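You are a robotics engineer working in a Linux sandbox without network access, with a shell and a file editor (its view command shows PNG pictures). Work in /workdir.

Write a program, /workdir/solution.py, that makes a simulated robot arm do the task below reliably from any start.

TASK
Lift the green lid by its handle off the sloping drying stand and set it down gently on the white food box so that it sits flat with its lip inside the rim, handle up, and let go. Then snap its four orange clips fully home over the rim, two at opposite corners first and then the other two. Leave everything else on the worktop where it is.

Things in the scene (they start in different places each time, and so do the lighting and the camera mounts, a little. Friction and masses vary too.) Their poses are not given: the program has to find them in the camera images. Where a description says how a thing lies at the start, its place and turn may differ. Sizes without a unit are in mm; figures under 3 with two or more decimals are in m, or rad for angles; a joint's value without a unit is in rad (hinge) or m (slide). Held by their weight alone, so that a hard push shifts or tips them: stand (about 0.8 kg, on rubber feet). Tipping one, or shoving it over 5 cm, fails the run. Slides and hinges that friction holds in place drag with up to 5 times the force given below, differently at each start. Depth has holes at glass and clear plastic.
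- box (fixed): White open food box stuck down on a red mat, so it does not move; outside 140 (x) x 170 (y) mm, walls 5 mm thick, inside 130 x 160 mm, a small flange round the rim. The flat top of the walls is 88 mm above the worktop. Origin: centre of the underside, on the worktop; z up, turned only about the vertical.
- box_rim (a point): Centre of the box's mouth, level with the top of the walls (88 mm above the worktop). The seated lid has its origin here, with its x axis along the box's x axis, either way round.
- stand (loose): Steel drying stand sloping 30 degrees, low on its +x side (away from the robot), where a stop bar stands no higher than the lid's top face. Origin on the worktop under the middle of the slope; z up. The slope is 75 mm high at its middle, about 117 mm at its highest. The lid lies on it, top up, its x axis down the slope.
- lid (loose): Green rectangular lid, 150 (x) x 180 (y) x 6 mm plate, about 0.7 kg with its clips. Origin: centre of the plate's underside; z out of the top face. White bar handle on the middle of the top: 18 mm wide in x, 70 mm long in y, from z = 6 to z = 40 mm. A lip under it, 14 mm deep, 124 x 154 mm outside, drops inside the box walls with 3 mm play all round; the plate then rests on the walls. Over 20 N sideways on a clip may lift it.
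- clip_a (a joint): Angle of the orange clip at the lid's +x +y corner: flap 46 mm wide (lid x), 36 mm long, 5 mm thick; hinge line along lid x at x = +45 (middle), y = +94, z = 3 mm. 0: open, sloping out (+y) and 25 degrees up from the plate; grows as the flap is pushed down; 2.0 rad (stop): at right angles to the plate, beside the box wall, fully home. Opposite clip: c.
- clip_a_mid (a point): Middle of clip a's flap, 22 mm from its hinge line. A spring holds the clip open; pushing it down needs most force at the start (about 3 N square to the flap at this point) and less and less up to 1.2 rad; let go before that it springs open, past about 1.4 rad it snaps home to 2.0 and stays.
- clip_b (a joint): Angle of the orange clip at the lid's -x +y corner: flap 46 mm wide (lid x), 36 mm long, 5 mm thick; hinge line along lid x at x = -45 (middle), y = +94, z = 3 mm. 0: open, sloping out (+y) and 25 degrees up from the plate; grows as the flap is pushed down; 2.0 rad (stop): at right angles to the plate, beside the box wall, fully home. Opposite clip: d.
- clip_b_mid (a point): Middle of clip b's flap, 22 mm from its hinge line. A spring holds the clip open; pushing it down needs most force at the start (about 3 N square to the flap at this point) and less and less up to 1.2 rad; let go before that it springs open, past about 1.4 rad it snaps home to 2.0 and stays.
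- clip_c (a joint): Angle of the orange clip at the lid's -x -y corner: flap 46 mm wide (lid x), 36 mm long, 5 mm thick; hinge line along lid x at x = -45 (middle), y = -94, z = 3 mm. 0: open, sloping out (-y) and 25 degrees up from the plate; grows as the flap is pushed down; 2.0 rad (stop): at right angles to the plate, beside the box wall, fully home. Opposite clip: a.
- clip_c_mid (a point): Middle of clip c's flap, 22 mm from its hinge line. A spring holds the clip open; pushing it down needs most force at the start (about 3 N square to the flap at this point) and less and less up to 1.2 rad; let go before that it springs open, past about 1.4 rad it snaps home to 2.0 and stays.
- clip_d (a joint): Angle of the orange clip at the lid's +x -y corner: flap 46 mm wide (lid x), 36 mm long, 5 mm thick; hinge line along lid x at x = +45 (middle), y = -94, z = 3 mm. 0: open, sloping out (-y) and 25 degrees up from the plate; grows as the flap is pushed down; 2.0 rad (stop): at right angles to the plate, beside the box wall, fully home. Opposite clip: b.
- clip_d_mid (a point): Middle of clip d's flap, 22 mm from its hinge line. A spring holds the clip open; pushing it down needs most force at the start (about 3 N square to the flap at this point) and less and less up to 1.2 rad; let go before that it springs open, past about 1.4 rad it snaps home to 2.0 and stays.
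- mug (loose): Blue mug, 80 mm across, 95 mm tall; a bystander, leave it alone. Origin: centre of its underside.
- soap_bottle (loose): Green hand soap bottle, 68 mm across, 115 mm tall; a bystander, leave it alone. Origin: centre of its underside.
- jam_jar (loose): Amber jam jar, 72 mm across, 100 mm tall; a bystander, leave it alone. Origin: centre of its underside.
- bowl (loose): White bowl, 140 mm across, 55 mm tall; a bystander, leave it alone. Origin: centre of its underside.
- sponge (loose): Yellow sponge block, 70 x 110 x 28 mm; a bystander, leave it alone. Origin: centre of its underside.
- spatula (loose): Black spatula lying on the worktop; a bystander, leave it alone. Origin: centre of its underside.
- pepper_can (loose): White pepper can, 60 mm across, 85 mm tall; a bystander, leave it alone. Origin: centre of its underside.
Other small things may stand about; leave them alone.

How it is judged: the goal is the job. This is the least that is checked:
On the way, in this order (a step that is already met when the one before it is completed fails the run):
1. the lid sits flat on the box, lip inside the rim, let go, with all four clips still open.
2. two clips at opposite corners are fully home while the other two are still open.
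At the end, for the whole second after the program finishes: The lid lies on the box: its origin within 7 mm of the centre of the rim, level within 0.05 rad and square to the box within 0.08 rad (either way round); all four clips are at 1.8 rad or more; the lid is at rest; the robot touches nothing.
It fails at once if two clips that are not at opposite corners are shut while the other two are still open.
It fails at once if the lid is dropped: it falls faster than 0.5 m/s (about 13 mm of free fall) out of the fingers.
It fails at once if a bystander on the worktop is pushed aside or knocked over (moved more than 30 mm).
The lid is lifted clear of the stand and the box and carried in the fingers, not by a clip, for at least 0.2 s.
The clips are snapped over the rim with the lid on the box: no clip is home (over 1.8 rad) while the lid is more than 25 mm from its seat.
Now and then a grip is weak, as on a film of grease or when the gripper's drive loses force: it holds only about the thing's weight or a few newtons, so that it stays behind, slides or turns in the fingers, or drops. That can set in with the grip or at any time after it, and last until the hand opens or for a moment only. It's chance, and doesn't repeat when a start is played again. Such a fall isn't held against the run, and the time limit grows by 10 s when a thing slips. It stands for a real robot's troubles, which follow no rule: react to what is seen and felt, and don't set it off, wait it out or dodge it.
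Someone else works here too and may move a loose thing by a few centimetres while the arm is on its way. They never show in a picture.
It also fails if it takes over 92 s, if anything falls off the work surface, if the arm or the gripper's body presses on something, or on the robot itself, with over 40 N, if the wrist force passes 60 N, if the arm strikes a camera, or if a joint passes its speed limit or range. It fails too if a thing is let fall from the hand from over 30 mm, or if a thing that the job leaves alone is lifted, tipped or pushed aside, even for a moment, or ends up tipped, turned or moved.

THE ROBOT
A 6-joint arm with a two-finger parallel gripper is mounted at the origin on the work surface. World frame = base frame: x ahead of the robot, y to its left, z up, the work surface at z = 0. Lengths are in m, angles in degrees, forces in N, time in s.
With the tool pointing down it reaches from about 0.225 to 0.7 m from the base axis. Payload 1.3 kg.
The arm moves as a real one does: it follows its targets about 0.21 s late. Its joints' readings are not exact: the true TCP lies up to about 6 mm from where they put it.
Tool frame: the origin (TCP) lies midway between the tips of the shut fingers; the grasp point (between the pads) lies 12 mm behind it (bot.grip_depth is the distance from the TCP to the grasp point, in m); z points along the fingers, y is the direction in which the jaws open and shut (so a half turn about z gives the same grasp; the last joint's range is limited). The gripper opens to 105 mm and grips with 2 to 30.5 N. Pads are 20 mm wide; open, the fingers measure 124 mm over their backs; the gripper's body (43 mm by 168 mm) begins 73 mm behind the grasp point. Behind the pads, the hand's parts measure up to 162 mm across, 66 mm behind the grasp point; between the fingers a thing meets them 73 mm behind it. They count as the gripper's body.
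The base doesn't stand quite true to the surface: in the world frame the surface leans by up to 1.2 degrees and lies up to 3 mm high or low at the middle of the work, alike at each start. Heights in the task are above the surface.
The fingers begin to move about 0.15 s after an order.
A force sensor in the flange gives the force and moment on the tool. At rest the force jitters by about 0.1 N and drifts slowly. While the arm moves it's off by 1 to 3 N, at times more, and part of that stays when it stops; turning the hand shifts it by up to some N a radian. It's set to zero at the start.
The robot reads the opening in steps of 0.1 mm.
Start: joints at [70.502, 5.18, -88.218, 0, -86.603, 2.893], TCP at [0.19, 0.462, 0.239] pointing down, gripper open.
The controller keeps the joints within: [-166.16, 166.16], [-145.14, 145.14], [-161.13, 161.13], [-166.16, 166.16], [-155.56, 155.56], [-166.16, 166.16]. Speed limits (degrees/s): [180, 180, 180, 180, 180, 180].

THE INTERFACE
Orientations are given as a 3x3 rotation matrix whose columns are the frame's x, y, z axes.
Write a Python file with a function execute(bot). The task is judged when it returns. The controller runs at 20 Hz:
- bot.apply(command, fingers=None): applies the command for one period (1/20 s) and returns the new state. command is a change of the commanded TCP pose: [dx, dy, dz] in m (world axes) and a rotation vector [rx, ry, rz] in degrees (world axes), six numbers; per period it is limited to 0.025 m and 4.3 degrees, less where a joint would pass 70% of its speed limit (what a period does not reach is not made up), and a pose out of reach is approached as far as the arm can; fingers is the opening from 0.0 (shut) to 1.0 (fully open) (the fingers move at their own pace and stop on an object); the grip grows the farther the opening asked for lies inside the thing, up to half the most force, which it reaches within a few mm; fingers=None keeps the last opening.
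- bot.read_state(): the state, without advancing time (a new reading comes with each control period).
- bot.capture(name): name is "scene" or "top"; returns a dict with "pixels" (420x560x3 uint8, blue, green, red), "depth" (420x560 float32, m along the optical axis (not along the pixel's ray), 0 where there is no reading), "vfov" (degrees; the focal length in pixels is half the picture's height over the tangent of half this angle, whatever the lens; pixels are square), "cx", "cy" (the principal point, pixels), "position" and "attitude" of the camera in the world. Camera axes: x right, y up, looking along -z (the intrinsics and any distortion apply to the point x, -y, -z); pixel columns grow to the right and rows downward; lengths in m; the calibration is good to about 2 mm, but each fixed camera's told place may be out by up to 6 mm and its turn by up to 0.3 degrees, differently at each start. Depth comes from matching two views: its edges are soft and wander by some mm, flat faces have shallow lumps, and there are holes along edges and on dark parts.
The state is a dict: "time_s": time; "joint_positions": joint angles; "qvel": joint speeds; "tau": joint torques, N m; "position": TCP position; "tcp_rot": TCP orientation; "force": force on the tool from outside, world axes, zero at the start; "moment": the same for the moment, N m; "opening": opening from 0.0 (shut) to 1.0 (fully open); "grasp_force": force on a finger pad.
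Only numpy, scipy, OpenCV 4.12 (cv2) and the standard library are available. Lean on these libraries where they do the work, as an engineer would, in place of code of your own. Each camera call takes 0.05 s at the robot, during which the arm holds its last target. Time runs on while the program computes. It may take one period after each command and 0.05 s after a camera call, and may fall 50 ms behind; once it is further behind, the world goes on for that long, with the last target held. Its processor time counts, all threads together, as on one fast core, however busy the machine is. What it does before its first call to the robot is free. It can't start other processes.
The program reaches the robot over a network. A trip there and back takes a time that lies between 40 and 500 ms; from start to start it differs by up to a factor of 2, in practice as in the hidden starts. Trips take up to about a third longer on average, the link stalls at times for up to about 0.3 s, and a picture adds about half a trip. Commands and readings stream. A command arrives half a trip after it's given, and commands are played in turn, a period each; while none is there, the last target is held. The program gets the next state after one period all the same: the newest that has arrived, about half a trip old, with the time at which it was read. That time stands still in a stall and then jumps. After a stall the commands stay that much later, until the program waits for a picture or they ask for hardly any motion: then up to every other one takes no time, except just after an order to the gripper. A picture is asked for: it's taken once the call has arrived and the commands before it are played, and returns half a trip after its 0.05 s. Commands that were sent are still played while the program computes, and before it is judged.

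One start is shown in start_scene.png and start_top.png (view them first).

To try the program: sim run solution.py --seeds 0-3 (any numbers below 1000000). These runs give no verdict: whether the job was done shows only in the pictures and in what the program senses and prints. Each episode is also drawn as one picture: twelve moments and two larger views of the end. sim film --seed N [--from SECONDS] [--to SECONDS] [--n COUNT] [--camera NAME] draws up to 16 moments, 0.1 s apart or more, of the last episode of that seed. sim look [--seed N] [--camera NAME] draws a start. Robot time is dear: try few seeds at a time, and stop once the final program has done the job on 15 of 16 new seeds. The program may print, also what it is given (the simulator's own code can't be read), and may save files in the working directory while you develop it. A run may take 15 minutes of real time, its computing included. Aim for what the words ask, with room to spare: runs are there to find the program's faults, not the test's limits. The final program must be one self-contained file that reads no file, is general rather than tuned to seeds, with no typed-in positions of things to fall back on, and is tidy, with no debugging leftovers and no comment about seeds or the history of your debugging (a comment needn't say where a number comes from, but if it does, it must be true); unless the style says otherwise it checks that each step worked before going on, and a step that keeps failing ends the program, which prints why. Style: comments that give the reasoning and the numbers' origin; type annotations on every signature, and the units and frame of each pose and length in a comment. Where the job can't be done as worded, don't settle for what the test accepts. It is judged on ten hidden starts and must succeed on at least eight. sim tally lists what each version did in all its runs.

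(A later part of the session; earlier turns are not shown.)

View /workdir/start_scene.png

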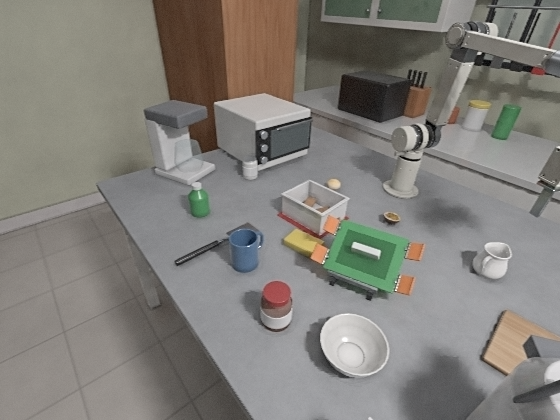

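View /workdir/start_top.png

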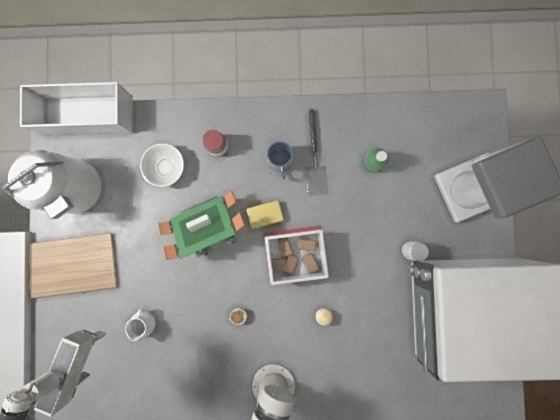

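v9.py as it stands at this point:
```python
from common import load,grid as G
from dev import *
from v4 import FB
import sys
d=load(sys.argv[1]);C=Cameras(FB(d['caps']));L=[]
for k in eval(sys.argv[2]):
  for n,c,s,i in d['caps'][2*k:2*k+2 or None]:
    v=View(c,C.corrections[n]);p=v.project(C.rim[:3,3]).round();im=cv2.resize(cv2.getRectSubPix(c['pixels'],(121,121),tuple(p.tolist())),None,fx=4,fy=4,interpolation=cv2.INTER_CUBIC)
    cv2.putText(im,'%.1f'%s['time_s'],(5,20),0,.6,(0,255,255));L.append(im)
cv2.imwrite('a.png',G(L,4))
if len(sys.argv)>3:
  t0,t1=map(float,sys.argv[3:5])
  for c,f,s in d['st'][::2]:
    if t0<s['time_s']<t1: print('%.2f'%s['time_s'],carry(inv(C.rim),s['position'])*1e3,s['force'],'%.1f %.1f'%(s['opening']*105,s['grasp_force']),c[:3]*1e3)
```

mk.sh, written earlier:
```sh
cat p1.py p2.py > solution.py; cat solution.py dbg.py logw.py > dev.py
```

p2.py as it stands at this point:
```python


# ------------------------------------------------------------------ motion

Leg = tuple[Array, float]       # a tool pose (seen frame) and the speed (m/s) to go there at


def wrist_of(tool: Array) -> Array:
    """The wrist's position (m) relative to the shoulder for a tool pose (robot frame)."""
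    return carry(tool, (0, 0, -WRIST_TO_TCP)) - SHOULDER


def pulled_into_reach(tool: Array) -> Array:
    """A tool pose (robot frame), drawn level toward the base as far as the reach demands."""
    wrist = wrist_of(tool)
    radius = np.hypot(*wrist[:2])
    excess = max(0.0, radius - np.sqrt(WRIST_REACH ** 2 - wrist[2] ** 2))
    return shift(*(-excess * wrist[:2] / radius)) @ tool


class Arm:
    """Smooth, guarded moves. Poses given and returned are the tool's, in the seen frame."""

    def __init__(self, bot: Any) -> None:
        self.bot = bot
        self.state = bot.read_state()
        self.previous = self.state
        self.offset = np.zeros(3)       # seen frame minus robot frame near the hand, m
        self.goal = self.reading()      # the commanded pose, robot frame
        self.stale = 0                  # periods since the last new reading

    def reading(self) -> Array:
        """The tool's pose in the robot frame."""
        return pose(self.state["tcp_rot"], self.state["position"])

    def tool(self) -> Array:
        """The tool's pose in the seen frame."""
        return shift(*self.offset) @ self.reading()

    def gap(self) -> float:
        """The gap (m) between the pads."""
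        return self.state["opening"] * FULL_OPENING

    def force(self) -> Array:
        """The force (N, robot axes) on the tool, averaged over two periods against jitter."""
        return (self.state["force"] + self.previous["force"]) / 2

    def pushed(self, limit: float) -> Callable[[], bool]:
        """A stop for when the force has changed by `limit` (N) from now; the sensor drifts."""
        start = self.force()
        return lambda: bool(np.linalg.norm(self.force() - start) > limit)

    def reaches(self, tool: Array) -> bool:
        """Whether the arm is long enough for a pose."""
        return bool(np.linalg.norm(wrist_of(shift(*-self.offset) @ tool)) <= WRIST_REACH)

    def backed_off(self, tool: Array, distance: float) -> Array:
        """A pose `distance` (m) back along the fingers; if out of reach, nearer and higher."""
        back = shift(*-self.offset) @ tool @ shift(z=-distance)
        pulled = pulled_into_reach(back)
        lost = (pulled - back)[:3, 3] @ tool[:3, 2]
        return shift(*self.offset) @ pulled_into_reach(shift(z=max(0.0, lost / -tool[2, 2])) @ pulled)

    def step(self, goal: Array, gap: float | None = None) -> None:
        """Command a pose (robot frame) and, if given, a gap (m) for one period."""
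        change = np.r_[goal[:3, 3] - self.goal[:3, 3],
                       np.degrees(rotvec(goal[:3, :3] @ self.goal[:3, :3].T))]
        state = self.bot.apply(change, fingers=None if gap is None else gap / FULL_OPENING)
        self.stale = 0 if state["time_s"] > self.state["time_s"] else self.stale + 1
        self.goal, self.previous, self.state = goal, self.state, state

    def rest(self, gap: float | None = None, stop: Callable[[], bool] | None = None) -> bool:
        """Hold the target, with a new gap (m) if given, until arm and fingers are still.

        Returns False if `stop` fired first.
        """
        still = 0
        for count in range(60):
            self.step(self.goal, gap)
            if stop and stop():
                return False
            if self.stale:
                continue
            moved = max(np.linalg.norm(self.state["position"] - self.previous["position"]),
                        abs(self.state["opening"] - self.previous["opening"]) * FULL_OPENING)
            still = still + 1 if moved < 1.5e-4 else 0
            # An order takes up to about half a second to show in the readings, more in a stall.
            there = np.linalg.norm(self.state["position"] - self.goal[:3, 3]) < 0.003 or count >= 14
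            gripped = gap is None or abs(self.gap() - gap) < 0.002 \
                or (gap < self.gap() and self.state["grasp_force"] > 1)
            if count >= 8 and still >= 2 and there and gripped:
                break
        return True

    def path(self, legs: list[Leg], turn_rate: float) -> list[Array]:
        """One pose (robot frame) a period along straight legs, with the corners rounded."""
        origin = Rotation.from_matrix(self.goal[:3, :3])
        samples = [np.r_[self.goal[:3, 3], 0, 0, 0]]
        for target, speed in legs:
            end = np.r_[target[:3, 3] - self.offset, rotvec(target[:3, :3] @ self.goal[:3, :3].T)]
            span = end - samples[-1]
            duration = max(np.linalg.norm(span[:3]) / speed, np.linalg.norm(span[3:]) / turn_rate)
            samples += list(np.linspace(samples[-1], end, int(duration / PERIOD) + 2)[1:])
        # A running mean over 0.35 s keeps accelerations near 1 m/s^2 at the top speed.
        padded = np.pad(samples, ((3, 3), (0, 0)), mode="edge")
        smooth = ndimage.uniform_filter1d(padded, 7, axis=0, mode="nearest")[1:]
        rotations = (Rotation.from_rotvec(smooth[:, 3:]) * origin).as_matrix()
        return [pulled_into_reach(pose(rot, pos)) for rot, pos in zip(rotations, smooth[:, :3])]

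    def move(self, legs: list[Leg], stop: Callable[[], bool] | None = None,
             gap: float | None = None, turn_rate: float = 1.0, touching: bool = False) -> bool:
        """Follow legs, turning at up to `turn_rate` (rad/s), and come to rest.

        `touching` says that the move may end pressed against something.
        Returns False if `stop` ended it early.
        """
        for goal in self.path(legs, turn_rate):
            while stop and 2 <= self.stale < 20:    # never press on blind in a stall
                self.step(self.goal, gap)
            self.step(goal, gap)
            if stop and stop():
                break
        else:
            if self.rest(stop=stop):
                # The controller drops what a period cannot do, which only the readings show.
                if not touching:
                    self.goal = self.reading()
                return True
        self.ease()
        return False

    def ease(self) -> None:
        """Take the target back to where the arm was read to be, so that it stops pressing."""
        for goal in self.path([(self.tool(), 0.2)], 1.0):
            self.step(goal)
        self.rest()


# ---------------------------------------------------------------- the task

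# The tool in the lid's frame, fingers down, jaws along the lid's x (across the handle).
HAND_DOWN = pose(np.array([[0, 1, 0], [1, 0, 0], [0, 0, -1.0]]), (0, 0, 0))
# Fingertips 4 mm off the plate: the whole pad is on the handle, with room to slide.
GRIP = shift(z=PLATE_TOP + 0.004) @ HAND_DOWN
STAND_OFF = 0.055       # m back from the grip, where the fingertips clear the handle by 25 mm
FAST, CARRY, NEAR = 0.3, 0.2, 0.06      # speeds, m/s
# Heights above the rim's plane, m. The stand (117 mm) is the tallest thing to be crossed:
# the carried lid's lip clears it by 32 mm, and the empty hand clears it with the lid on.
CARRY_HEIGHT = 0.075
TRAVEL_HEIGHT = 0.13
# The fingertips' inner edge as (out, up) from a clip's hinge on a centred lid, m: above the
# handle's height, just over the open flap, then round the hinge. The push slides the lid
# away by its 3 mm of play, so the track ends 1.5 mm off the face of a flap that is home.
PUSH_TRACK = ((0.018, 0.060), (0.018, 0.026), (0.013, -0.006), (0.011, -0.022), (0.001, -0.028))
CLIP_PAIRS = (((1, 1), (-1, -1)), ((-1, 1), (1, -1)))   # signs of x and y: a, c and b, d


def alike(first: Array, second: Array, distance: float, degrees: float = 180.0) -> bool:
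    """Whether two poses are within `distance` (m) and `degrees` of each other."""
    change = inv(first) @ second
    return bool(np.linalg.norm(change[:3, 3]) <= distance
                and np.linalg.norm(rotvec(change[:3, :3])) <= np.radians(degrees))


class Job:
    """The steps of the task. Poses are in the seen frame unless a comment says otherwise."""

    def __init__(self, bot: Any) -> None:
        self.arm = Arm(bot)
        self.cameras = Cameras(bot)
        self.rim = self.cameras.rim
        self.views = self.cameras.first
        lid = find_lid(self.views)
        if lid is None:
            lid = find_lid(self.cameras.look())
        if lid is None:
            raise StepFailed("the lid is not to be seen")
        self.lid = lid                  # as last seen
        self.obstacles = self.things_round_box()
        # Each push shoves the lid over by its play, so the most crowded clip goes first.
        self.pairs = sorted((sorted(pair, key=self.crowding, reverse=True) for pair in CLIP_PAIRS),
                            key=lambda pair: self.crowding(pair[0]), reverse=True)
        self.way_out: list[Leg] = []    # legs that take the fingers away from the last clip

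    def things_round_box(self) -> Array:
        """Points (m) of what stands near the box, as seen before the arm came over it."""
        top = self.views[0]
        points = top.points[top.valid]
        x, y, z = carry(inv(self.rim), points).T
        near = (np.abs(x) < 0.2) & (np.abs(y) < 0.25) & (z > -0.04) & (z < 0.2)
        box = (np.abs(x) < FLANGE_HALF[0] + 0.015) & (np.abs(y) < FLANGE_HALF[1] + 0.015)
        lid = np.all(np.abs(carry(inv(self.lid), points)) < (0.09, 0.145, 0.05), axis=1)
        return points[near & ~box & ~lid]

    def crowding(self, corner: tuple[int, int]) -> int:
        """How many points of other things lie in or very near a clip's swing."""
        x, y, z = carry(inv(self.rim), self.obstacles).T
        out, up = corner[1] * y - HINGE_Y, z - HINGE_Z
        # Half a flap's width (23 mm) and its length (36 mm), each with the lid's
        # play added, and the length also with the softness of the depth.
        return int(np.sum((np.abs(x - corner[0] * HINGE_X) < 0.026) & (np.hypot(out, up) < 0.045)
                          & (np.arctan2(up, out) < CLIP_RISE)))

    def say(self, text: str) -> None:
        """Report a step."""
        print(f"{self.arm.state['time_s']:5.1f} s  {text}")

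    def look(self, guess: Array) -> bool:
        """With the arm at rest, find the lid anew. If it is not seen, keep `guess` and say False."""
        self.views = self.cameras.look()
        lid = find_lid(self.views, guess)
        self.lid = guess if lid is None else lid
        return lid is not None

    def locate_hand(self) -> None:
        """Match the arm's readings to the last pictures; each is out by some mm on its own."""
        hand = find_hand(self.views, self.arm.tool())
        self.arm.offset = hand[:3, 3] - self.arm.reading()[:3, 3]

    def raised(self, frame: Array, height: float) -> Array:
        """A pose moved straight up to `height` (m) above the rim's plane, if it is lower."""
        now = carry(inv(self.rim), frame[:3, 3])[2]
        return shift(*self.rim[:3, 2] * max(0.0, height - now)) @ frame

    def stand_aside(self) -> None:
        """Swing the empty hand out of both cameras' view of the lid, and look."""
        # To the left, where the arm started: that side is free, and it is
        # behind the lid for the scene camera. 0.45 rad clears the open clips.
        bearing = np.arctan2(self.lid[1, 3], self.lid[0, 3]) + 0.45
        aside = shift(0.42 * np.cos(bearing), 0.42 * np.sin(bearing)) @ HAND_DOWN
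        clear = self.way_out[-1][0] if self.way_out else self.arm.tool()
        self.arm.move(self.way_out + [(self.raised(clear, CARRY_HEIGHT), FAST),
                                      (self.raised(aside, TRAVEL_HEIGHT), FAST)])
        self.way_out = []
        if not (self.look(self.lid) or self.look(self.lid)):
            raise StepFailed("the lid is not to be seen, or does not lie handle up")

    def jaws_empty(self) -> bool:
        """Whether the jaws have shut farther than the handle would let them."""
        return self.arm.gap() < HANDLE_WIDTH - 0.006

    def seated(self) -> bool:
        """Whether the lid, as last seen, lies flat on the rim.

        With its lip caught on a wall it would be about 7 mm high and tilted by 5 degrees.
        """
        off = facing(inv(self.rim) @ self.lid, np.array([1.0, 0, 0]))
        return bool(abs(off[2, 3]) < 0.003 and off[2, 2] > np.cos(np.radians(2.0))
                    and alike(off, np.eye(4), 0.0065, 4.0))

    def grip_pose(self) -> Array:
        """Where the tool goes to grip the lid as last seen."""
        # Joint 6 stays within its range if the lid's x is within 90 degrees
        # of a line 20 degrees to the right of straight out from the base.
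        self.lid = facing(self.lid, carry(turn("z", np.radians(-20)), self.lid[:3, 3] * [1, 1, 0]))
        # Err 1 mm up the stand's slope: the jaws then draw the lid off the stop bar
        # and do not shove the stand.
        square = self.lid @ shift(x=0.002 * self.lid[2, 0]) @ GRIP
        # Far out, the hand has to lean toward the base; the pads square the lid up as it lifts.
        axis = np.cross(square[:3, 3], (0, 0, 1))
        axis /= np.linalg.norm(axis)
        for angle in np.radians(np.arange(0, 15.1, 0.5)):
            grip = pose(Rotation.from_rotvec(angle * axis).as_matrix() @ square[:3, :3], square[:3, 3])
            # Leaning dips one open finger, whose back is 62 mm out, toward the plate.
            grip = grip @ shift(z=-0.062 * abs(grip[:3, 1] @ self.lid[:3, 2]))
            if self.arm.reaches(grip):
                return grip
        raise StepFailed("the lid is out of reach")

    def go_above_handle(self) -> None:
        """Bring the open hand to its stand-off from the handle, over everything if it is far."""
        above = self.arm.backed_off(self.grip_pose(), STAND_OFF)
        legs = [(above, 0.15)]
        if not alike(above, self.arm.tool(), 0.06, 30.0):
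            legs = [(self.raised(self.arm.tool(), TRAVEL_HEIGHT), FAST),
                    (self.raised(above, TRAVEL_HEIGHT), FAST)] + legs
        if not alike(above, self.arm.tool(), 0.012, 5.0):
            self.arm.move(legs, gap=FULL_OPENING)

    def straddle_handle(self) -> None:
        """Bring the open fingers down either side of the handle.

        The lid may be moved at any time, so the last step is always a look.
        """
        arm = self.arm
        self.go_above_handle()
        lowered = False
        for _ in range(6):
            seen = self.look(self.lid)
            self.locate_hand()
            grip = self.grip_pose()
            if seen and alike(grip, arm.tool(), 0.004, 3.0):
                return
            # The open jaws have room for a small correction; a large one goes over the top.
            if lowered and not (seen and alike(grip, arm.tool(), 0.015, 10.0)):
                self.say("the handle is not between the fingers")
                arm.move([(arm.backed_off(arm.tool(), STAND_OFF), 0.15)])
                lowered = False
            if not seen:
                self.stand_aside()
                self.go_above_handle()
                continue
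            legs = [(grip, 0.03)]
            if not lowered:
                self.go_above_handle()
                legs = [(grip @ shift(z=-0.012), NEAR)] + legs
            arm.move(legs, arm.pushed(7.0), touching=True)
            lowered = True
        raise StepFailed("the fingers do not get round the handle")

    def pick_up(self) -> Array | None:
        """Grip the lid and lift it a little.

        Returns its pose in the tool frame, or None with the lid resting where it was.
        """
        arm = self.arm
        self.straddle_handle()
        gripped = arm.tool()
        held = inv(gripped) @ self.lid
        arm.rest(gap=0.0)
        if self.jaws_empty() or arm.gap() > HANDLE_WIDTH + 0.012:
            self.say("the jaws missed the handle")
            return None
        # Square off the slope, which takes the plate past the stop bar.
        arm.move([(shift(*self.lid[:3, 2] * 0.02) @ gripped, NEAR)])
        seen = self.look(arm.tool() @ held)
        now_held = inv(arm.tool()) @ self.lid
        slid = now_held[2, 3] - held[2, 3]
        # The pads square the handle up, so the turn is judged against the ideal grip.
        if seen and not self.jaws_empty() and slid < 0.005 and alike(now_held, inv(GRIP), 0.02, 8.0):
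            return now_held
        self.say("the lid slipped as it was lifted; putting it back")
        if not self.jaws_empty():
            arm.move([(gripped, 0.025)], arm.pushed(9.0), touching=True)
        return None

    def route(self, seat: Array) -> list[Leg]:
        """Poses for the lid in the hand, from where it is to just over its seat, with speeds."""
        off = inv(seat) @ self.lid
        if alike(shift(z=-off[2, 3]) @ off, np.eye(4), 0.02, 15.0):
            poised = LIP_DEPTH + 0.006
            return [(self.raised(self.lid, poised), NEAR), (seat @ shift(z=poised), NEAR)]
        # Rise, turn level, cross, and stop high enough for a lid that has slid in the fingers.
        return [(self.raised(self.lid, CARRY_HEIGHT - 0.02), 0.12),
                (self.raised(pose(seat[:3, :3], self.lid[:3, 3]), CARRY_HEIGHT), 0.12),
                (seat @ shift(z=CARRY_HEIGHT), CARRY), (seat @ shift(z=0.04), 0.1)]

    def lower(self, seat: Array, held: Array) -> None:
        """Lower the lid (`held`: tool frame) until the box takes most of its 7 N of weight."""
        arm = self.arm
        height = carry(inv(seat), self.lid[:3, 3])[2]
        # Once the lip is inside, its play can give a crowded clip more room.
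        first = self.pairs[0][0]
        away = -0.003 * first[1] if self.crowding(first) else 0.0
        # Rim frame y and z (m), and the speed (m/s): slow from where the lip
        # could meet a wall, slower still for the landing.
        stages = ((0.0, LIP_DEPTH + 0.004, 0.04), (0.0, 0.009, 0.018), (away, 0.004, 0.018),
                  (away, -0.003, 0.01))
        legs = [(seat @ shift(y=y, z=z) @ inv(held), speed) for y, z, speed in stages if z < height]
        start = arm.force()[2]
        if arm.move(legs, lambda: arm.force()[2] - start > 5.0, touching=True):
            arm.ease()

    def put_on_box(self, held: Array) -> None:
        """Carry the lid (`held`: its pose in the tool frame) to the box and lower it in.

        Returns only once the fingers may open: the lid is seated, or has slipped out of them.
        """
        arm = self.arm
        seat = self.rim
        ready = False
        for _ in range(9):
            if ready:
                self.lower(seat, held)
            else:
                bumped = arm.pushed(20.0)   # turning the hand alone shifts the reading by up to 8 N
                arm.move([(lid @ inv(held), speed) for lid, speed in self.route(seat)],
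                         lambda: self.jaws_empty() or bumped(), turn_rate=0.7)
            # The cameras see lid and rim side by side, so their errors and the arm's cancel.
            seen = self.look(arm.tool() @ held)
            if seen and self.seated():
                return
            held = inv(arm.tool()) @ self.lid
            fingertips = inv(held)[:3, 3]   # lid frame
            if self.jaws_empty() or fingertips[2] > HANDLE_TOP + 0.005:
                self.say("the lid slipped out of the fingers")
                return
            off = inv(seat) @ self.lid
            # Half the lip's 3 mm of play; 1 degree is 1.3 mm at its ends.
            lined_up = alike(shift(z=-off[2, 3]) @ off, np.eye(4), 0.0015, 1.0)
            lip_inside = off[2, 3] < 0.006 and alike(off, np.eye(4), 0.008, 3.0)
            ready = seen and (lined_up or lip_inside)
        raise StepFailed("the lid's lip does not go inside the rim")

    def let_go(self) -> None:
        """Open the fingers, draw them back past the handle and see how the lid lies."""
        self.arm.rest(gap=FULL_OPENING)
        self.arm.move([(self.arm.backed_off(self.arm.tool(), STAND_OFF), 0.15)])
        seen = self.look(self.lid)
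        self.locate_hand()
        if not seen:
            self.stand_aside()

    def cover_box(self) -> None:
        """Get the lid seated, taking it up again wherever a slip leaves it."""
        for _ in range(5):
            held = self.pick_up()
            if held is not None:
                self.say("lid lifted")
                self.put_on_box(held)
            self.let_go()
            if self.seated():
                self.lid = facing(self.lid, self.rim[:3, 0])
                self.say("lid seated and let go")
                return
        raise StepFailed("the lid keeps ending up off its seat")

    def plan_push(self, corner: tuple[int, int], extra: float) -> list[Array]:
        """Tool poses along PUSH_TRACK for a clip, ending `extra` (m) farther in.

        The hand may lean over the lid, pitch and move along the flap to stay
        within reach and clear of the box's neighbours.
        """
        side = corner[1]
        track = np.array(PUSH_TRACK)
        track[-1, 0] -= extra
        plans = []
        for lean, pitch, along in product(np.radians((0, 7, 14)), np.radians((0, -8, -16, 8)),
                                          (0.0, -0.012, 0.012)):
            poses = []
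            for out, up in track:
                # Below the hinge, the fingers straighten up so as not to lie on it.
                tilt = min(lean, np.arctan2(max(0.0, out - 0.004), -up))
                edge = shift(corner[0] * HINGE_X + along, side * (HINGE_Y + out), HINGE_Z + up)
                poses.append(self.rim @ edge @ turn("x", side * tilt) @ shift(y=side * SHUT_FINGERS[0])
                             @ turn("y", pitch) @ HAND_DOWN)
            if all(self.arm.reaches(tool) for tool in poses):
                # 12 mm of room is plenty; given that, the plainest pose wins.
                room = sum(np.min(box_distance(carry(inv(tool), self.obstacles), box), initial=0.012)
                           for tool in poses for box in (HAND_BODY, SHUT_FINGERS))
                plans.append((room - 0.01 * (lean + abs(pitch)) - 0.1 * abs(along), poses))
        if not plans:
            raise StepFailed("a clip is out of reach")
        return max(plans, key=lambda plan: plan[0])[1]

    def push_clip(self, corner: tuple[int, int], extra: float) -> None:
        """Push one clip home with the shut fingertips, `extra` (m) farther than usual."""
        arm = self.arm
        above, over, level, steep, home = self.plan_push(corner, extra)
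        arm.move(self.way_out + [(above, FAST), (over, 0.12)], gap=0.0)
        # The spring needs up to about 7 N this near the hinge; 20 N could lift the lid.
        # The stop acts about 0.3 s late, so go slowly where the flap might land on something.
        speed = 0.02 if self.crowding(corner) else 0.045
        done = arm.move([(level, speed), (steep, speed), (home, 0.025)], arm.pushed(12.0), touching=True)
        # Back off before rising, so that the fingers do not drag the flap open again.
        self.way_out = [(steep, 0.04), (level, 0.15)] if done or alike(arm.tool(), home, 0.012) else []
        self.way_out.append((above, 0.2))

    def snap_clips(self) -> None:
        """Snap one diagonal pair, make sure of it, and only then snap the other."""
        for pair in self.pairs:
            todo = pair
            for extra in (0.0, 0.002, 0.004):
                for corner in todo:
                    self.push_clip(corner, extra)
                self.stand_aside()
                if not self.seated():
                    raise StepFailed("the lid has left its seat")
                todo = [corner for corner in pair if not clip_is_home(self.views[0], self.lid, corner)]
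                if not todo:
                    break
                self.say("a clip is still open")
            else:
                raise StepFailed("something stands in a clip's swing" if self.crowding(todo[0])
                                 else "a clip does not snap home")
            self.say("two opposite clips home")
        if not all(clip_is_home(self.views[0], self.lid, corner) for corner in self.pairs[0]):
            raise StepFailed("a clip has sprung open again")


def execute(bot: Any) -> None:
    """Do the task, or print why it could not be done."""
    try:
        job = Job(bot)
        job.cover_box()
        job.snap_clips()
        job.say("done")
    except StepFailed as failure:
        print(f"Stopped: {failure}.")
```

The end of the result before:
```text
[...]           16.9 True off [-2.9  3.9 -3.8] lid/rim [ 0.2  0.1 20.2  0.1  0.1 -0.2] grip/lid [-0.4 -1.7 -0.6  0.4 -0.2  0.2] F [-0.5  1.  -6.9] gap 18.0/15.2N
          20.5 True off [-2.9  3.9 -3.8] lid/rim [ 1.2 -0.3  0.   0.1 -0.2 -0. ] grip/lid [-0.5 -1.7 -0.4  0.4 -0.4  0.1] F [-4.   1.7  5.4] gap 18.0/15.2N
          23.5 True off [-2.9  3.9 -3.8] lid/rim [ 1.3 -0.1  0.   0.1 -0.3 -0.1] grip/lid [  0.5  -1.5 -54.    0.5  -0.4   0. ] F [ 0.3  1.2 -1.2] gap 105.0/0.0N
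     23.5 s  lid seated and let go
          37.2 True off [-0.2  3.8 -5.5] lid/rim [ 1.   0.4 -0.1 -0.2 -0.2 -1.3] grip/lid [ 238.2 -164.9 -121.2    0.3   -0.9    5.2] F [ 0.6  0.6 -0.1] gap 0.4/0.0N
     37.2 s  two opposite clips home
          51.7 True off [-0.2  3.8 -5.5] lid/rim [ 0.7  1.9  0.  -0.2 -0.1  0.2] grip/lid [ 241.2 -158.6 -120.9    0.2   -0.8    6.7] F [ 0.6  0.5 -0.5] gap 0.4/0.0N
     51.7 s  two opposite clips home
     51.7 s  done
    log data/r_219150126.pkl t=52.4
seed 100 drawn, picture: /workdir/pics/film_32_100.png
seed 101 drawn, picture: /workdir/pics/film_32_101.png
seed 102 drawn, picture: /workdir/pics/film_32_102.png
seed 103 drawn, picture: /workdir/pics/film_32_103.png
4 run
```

```bash
cd /workdir; sim tally | tail -2; python v9.py data/r_219150472.pkl '[0,6,7,8,9,10]' 24.3 31
```

View /workdir/a.png

```text
version 14, dev.py: 4 runs, on seeds 100-103; peak wrist force 23 N, highest fall 0 mm, largest shift of a thing to be left alone 2 mm
The program as it stands hasn't run.
25.05 [ 0.35 -6.34 61.93] [ 0.8   0.66 -0.69] 105.0 0.0 [0.63 2.02 0.06]
25.15 [ 0.35 -6.38 61.94] [ 0.78  0.62 -0.98] 105.0 0.0 [1.9  6.06 0.17]
25.25 [ 0.34 -6.38 61.93] [ 0.76  0.62 -0.74] 105.0 0.0 [ 3.16 10.11  0.28]
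25.35 [ 0.85 -5.   62.5 ] [ 0.79  0.41 -0.15] 97.3 0.0 [ 4.43 14.15  0.4 ]
25.45 [ 3.31  3.73 64.28] [0.49 0.28 0.02] 76.7 0.0 [ 4.43 14.15  0.4 ]
25.55 [ 8.05 20.56 66.92] [ 1.76 -0.13  0.55] 54.1 0.0 [ 3.16 10.13 -1.34]
25.65 [14.01 43.88 66.99] [1.19 0.2  0.57] 31.3 0.0 [ 1.89  6.11 -3.07]
25.75 [20.4  69.16 66.65] [ 0.45  0.97 -0.01] 8.8 0.0 [ 0.62  2.09 -4.8 ]
25.85 [25.97 91.58 64.78] [0.96 0.7  0.4 ] 1.1 0.0 [-0.01  0.06 -4.05]
25.95 [ 29.14 107.84  59.15] [0.53 0.81 0.81] 0.4 0.0 [-0.01  0.04 -2.43]
26.05 [ 31.6 116.7  51.1] [1.21 1.32 0.49] 0.4 0.0 [-0.    0.01 -0.81]
26.15 [ 33.38 120.29  44.38] [0.69 0.69 0.82] 0.4 0.0 [0. 0. 0.]
26.25 [ 33.16 121.56  37.43] [1.25 0.74 0.65] 0.4 0.0 [0. 0. 0.]
26.35 [ 32.78 122.1   33.1 ] [1.12 1.14 0.4 ] 0.4 0.0 [0. 0. 0.]
26.45 [ 32.73 122.46  31.37] [1.44 0.28 0.39] 0.4 0.0 [0. 0. 0.]
26.55 [ 32.75 122.72  30.71] [0.92 0.28 0.74] 0.4 0.0 [0. 0. 0.]
26.65 [ 32.71 122.91  30.34] [1.06 0.62 0.66] 0.4 0.0 [0. 0. 0.]
26.75 [ 32.65 123.03  30.08] [1.37 0.85 0.91] 0.4 0.0 [0. 0. 0.]
26.85 [ 32.61 123.09  29.93] [1.38 0.55 0.91] 0.4 0.0 [-0.   -0.02 -0.14]
26.95 [ 32.58 123.14  29.84] [1.23 0.41 0.73] 0.4 0.0 [-0.01 -0.06 -0.41]
27.05 [ 32.57 123.15  29.78] [1.39 0.49 0.88] 0.4 0.0 [-0.01 -0.09 -0.69]
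27.15 [ 32.58 123.14  29.55] [1.27 0.49 0.59] 0.4 0.0 [-0.02 -0.13 -0.96]
27.25 [ 32.58 123.14  28.95] [1.26 0.05 0.63] 0.4 0.0 [-0.02 -0.13 -0.96]
27.35 [ 32.56 123.11  27.84] [0.85 1.25 0.85] 0.4 0.0 [-0.02 -0.13 -0.96]
27.45 [ 32.52 123.09  26.29] [0.83 0.61 1.28] 0.4 0.0 [-0.02 -0.13 -0.96]
27.55 [ 32.49 123.06  24.51] [0.6  1.02 1.34] 0.4 0.0 [-0.02 -0.13 -0.96]
27.65 [ 32.47 123.03  22.64] [1.11 0.89 1.5 ] 0.4 0.0 [-0.02 -0.13 -0.96]
27.75 [ 32.46 123.    20.78] [0.56 0.38 2.37] 0.4 0.6 [-0.02 -0.13 -0.96]
27.85 [ 32.73 123.09  20.13] [-0.51  2.04  4.19] 0.4 1.5 [-0.02 -0.13 -0.96]
27.95 [ 33.15 123.26  19.02] [-0.02  3.87  5.03] 0.4 1.9 [-0.02 -0.13 -0.96]
28.05 [ 33.28 123.28  16.88] [0.53 3.44 4.48] 0.4 1.7 [-0.02 -0.13 -0.96]
28.15 [ 33.08 122.41  14.07] [1.16 2.7  4.1 ] 0.4 1.4 [-0.02 -0.13 -0.96]
28.25 [ 33.1  122.26  12.95] [-0.57  5.9   8.61] 0.4 3.5 [-0.02 -0.13 -0.96]
28.35 [ 33.21 122.37  12.53] [-2.49  6.67 11.95] 0.4 5.2 [-0.02 -0.13 -0.96]
28.45 [ 33.52 122.47  12.22] [-4.22  7.17 15.11] 0.4 6.8 [0.14 0.45 1.35]
28.55 [ 34.24 122.58  12.03] [-4.16  7.59 16.6 ] 0.4 8.0 [0.14 0.45 1.35]
28.65 [ 34.64 122.65  11.96] [-4.77  7.74 17.27] 0.4 8.2 [0.14 0.45 1.35]
28.75 [ 34.65 122.65  11.95] [-4.77  7.55 17.38] 0.4 8.2 [0.07 0.22 0.68]
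28.85 [ 34.61 122.66  11.96] [-3.45  7.05 16.93] 0.4 7.9 [0. 0. 0.]
28.95 [ 34.52 122.63  12.13] [-0.38  6.51 14.04] 0.4 6.5 [0. 0. 0.]
29.05 [ 34.45 122.59  12.34] [ 1.1   5.97 11.44] 0.4 5.4 [0. 0. 0.]
29.15 [ 34.4  122.58  12.44] [ 2.18  5.79 10.43] 0.4 4.9 [0. 0. 0.]
29.25 [ 34.37 122.57  12.48] [2.26 5.44 9.97] 0.4 4.7 [-0.01  0.    1.21]
29.35 [ 34.36 122.57  12.5 ] [2.5  5.49 9.54] 0.4 4.6 [-0.04  0.01  3.63]
29.45 [ 34.27 122.55  12.55] [2.48 5.73 8.95] 0.4 4.2 [-0.07  0.02  6.05]
29.55 [ 33.28 122.45  12.75] [2.8  4.4  5.12] 0.4 2.5 [-0.82 -1.88  7.24]
29.65 [ 30.91 121.69  14.04] [1.83 0.34 0.14] 0.4 0.4 [-2.26 -5.68  4.76]
29.75 [ 29.86 120.78  20.56] [ 0.84 -0.09 -0.43] 0.4 0.3 [-3.69 -9.47  2.29]
29.85 [ 29.76 118.61  33.13] [ 1.43  1.41 -0.16] 0.4 0.0 [ -5.13 -13.27  -0.18]
29.95 [ 28.36 111.04  46.65] [ 1.44  1.82 -0.99] 0.4 0.0 [ -5.13 -13.27  -0.18]
30.05 [25.82 96.17 58.2 ] [1.5  1.36 0.91] 0.4 0.0 [ -5.13 -13.27  -0.18]
30.15 [18.3  74.53 62.33] [0.58 1.82 0.19] 0.4 0.0 [ -5.13 -13.27  -0.18]
30.25 [10.16 49.61 63.47] [1.58 1.   0.61] 0.4 0.0 [ -5.13 -13.27  -0.18]
30.35 [ 1.77 23.37 64.07] [0.46 1.3  1.03] 0.4 0.0 [ -5.13 -13.27  -0.18]
30.45 [-6.79 -3.39 64.38] [ 0.85  1.29 -0.12] 0.4 0.0 [ -4.4  -11.37  -0.97]
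30.55 [-15.45 -30.33  64.52] [ 1.44  1.2  -0.47] 0.4 0.0 [-2.94 -7.55 -2.53]
30.65 [-24.04 -57.11  64.51] [1.06 1.5  0.51] 0.4 0.0 [-1.48 -3.73 -4.1 ]
30.75 [-31.84 -81.37  63.44] [1.2  0.29 0.81] 0.4 0.0 [-0.01  0.07 -4.86]
30.85 [ -37.93 -100.24   60.62] [ 0.04  0.3  -0.02] 0.4 0.0 [-0.01  0.05 -3.24]
30.95 [ -41.69 -111.89   56.16] [0.47 0.12 0.73] 0.4 0.0 [-0.    0.02 -1.62]
```

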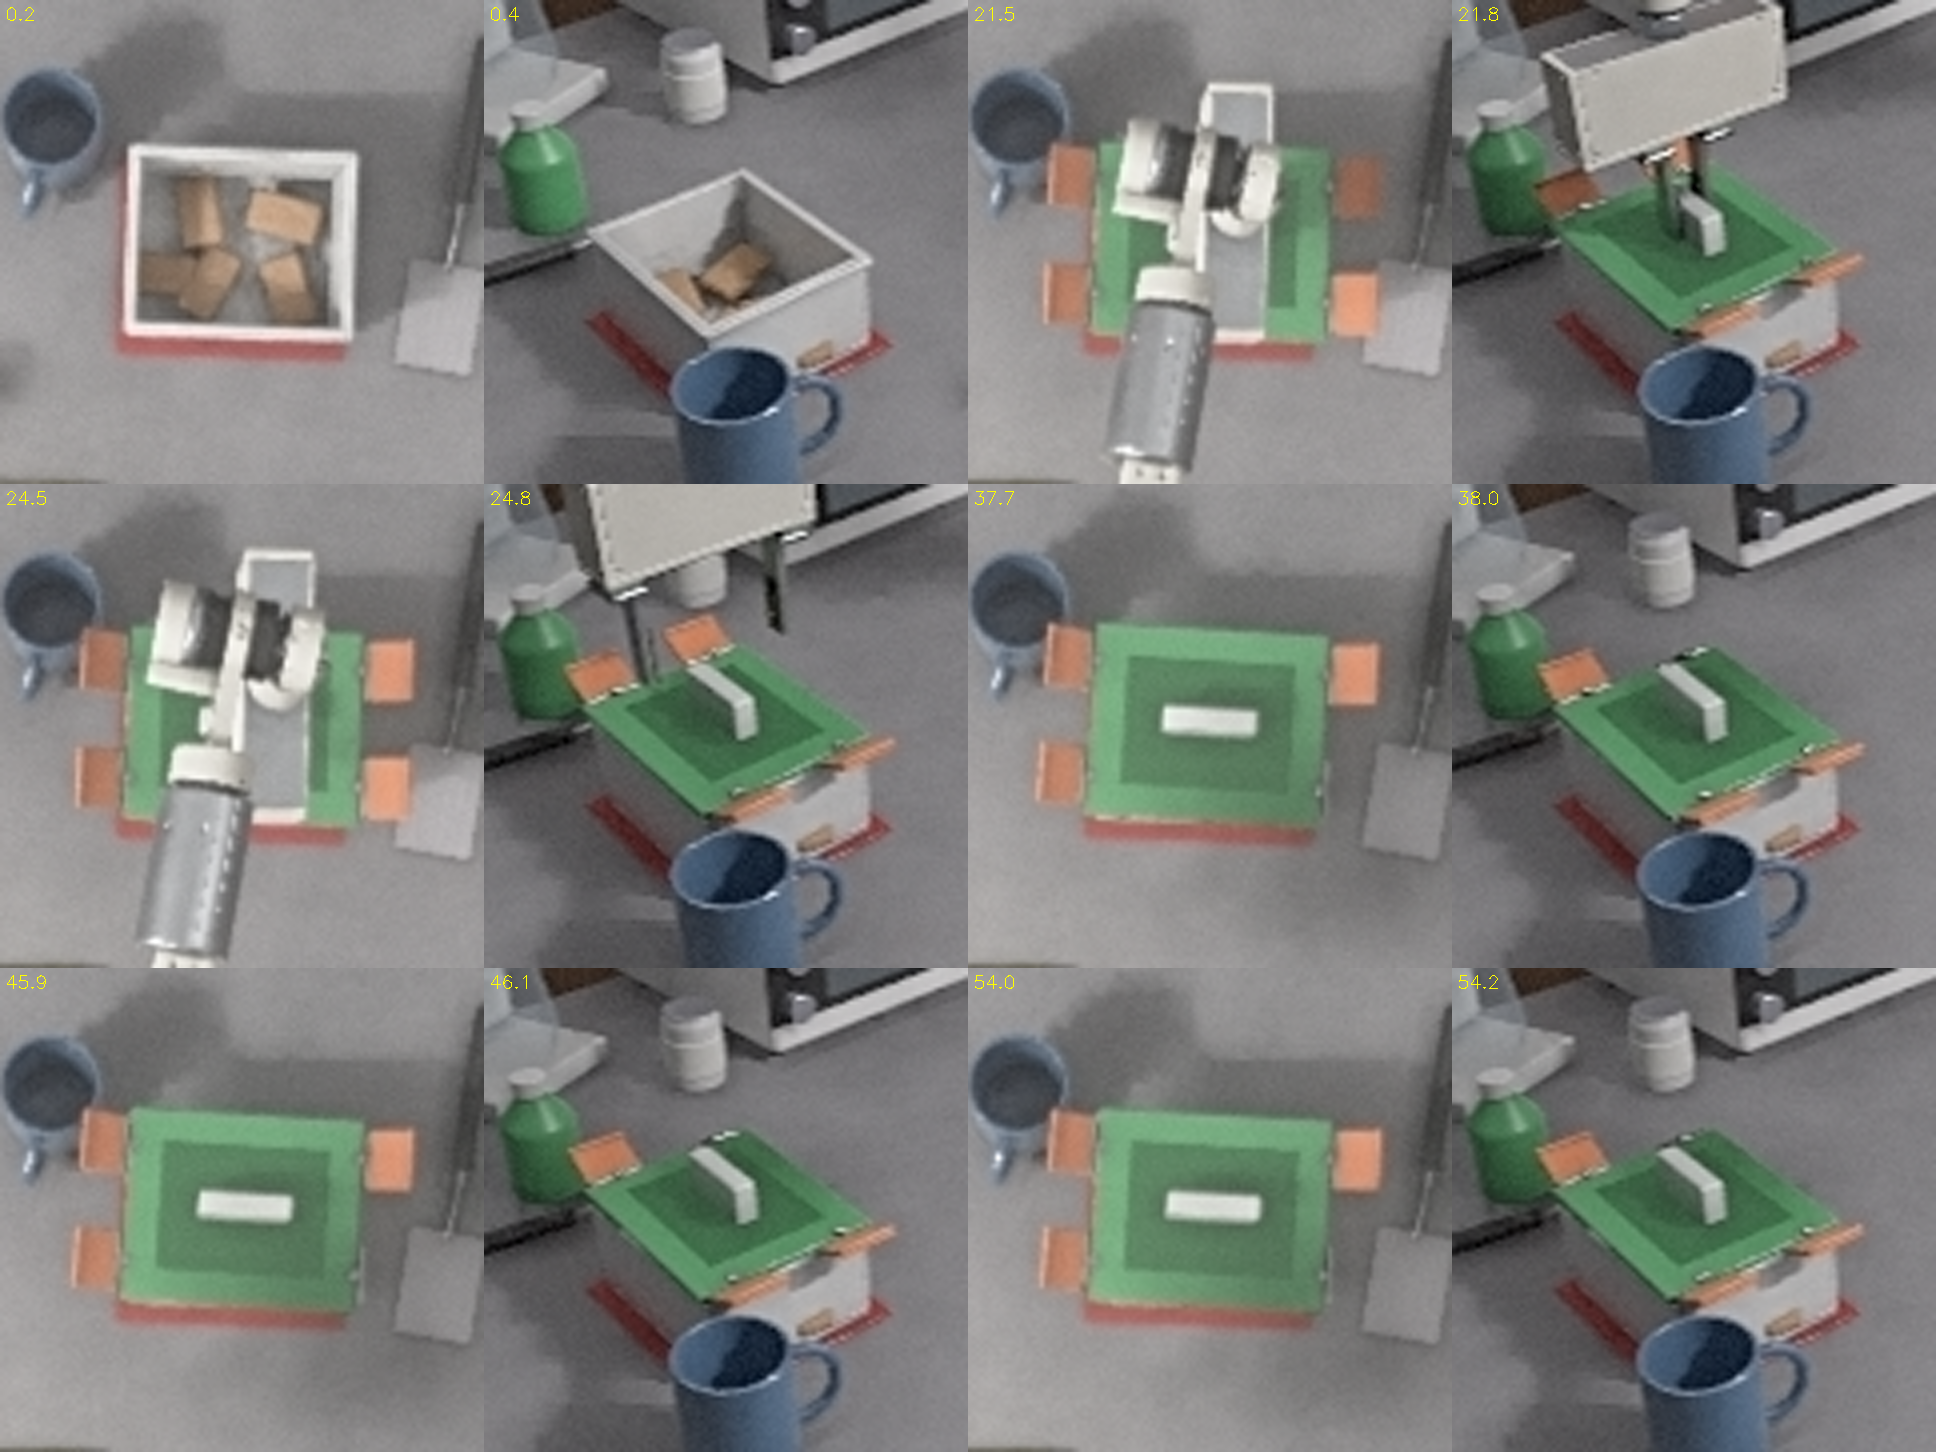

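```bash
cd /workdir; python - <<'E'
s=open('p2.py').read()
a=s.index("    def crowding"); b=s.index("    def say(self")
s=s[:a]+'''    def in_swing(self, corner: tuple[int, int]) -> Array:
        """Points (rim frame, m) of other things that lie in or very near a clip's swing."""
        points = carry(inv(self.rim), self.obstacles)
        along, out, up = (points * (1, corner[1], 1) - (corner[0] * HINGE_X, HINGE_Y, HINGE_Z)).T
        # Half a flap's width (23 mm) and its length (36 mm), each with the lid's
        # play added, and the length also with the softness of the depth.
        return points[(np.abs(along) < 0.026) & (np.hypot(out, up) < 0.045)
                      & (np.arctan2(up, out) < CLIP_RISE)]

    def crowding(self, corner: tuple[int, int]) -> int:
        """How much lies in a clip's swing, as a count of points."""
        return len(self.in_swing(corner))

'''+s[b:]
a=s.index("        # Once the lip is inside"); b=s.index("        start = arm.force()[2]")
s=s[:a]+'''        # Once the lip is inside, sliding it against the walls gives a crowded clip more room.
        first = self.pairs[0][0]
        over = seat
        if self.crowding(first):
            side = np.sign(self.in_swing(first)[:, 0].mean() - first[0] * HINGE_X)
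            over = seat @ shift(-0.0035 * side, -0.0035 * first[1])
        # Heights (m) and speeds (m/s): slow from where the lip could meet a wall,
        # slower still for the landing.
        stages = ((seat, LIP_DEPTH + 0.004, 0.04), (seat, 0.009, 0.018),
                  (over, 0.004, 0.018), (over, -0.003, 0.01))
        legs = [(base @ shift(z=z) @ inv(held), speed) for base, z, speed in stages if z < height]
'''+s[b:]
s=s.replace("and alike(off, np.eye(4), 0.0065, 4.0))","and alike(off, np.eye(4), 0.007, 4.0))")
open('p2.py','w').write(s)
E
sh mk.sh; sim run dev.py --seeds 100 | cut -c1-190; sim tally | tail -2
```

```text
seed 100: ran (56.44 s, 3.23 s of it while the program computed)
  peaks (forces smoothed over 0.04 s; joint_speed as a share of its limit): {'wrist_N': 20.8, 'joint_speed': 0.42}
  printed:
          box [ 662.6 -154.9   87.3] lid [502.4 268.9  93. ] room [((1, 1), 19), ((-1, -1), 0), ((-1, 1), 0), ((1, -1), 0)]
          4.5 True off [0. 0. 0.] lid/rim [-184.9  413.5   -0.9   -5.9   29.7   21.7] grip/lid [  0.2  -1.3 -55.6  -0.   -0.1  -0.2] F [1.5 1.4 0. ] gap 105.0/0.0N
          7.1 True off [-2.   1.4 -1.6] lid/rim [-185.   413.1   -1.    -5.9   29.5   21.9] grip/lid [ 0.3 -0.7 -0.2  0.2  0.1  0.2] F [ 2.2  1.2 -0.5] gap 105.0/0.0N
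          10.0 True off [-2.2  1.9 -2.2] lid/rim [-177.2  416.4   17.1   -5.9   30.    22.1] grip/lid [ 0.8  1.2  0.8 -0.2  0.1  0.4] F [ 0.9  1.7 -8.8] gap 18.0/15.2N
     10.0 s  lid lifted
          15.7 True off [-2.2  1.9 -2.2] lid/rim [ 3.2  2.4 41.3  0.1 -0.3 -0.4] grip/lid [-1.6 -1.7  1.6  0.  -0.  -0.1] F [ 1.   0.6 -6.8] gap 18.0/15.2N
          17.6 True off [-2.2  1.9 -2.2] lid/rim [-0.4 -0.3 19.9 -0.  -0.   0.2] grip/lid [-1.3 -1.2  1.5  0.1  0.   0.1] F [ 1.3  1.  -6.9] gap 18.0/15.2N
          21.2 True off [-2.2  1.9 -2.2] lid/rim [-2.6 -3.3  0.1  0.2 -0.  -0.1] grip/lid [-1.3 -1.2  1.7 -0.2 -0.2 -0. ] F [1.9 2.7 4.8] gap 18.0/15.2N
          24.3 True off [-2.2  1.9 -2.2] lid/rim [-2.5 -3.3  0.2  0.  -0.3  0.3] grip/lid [ -2.9  -2.5 -51.6   0.3  -0.1   0.4] F [ 0.6  0.8 -0.6] gap 105.0/0.0N
     24.3 s  lid seated and let go
          plan (1, 1) [ 36.2 125.2  28.5  -0.    0.3  -0.3] [99.  99.  78.8 62.8 57.  68.1 35.4 14.2 13.7 19. ]
          37.5 True off [ 0.4 -1.1 -0.5] lid/rim [-1.4  1.3 -0.1  0.1  0.  -0.9] grip/lid [ 222.2 -268.1 -119.5   -0.2   -0.9   -4.3] F [1.  0.3 0.4] gap 0.4/0.0N
     37.5 s  a clip is still open
          plan (1, 1) [ 32.5 121.3  29.   -0.1  -0.    0.9] [99.  99.  78.8 62.8 57.2 68.1 35.4 14.2 13.7 20.5]
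          45.8 True off [ 0.4 -1.1 -0.5] lid/rim [-1.5 -3.  -0.1  0.  -0.  -0.6] grip/lid [ 230.7 -267.9 -119.1   -0.1   -0.9   -4. ] F [1.6 0.5 0.2] gap 0.4/0.0N
     45.8 s  a clip is still open
          plan (1, 1) [ 33.2 125.4  29.   -0.    0.    0.6] [99.  99.  78.8 62.8 57.4 68.1 35.4 14.2 13.7 21.9]
          53.9 True off [ 0.4 -1.1 -0.5] lid/rim [-1.8 -3.4 -0.2  0.  -0.  -0.4] grip/lid [ 229.5 -266.  -119.4   -0.    -0.9   -3.8] F [1.4 0.5 0.9] gap 0.4/0.0N
     53.9 s  a clip is still open
    Stopped: something stands in a clip's swing.
    log data/r_219251988.pkl t=54.6
seed 100 drawn, picture: /workdir/pics/film_33_100.png
1 run
version 15, dev.py: 1 runs, on seeds 100; peak wrist force 21 N, highest fall 0 mm, largest shift of a thing to be left alone 5 mm
The program as it stands hasn't run.
```

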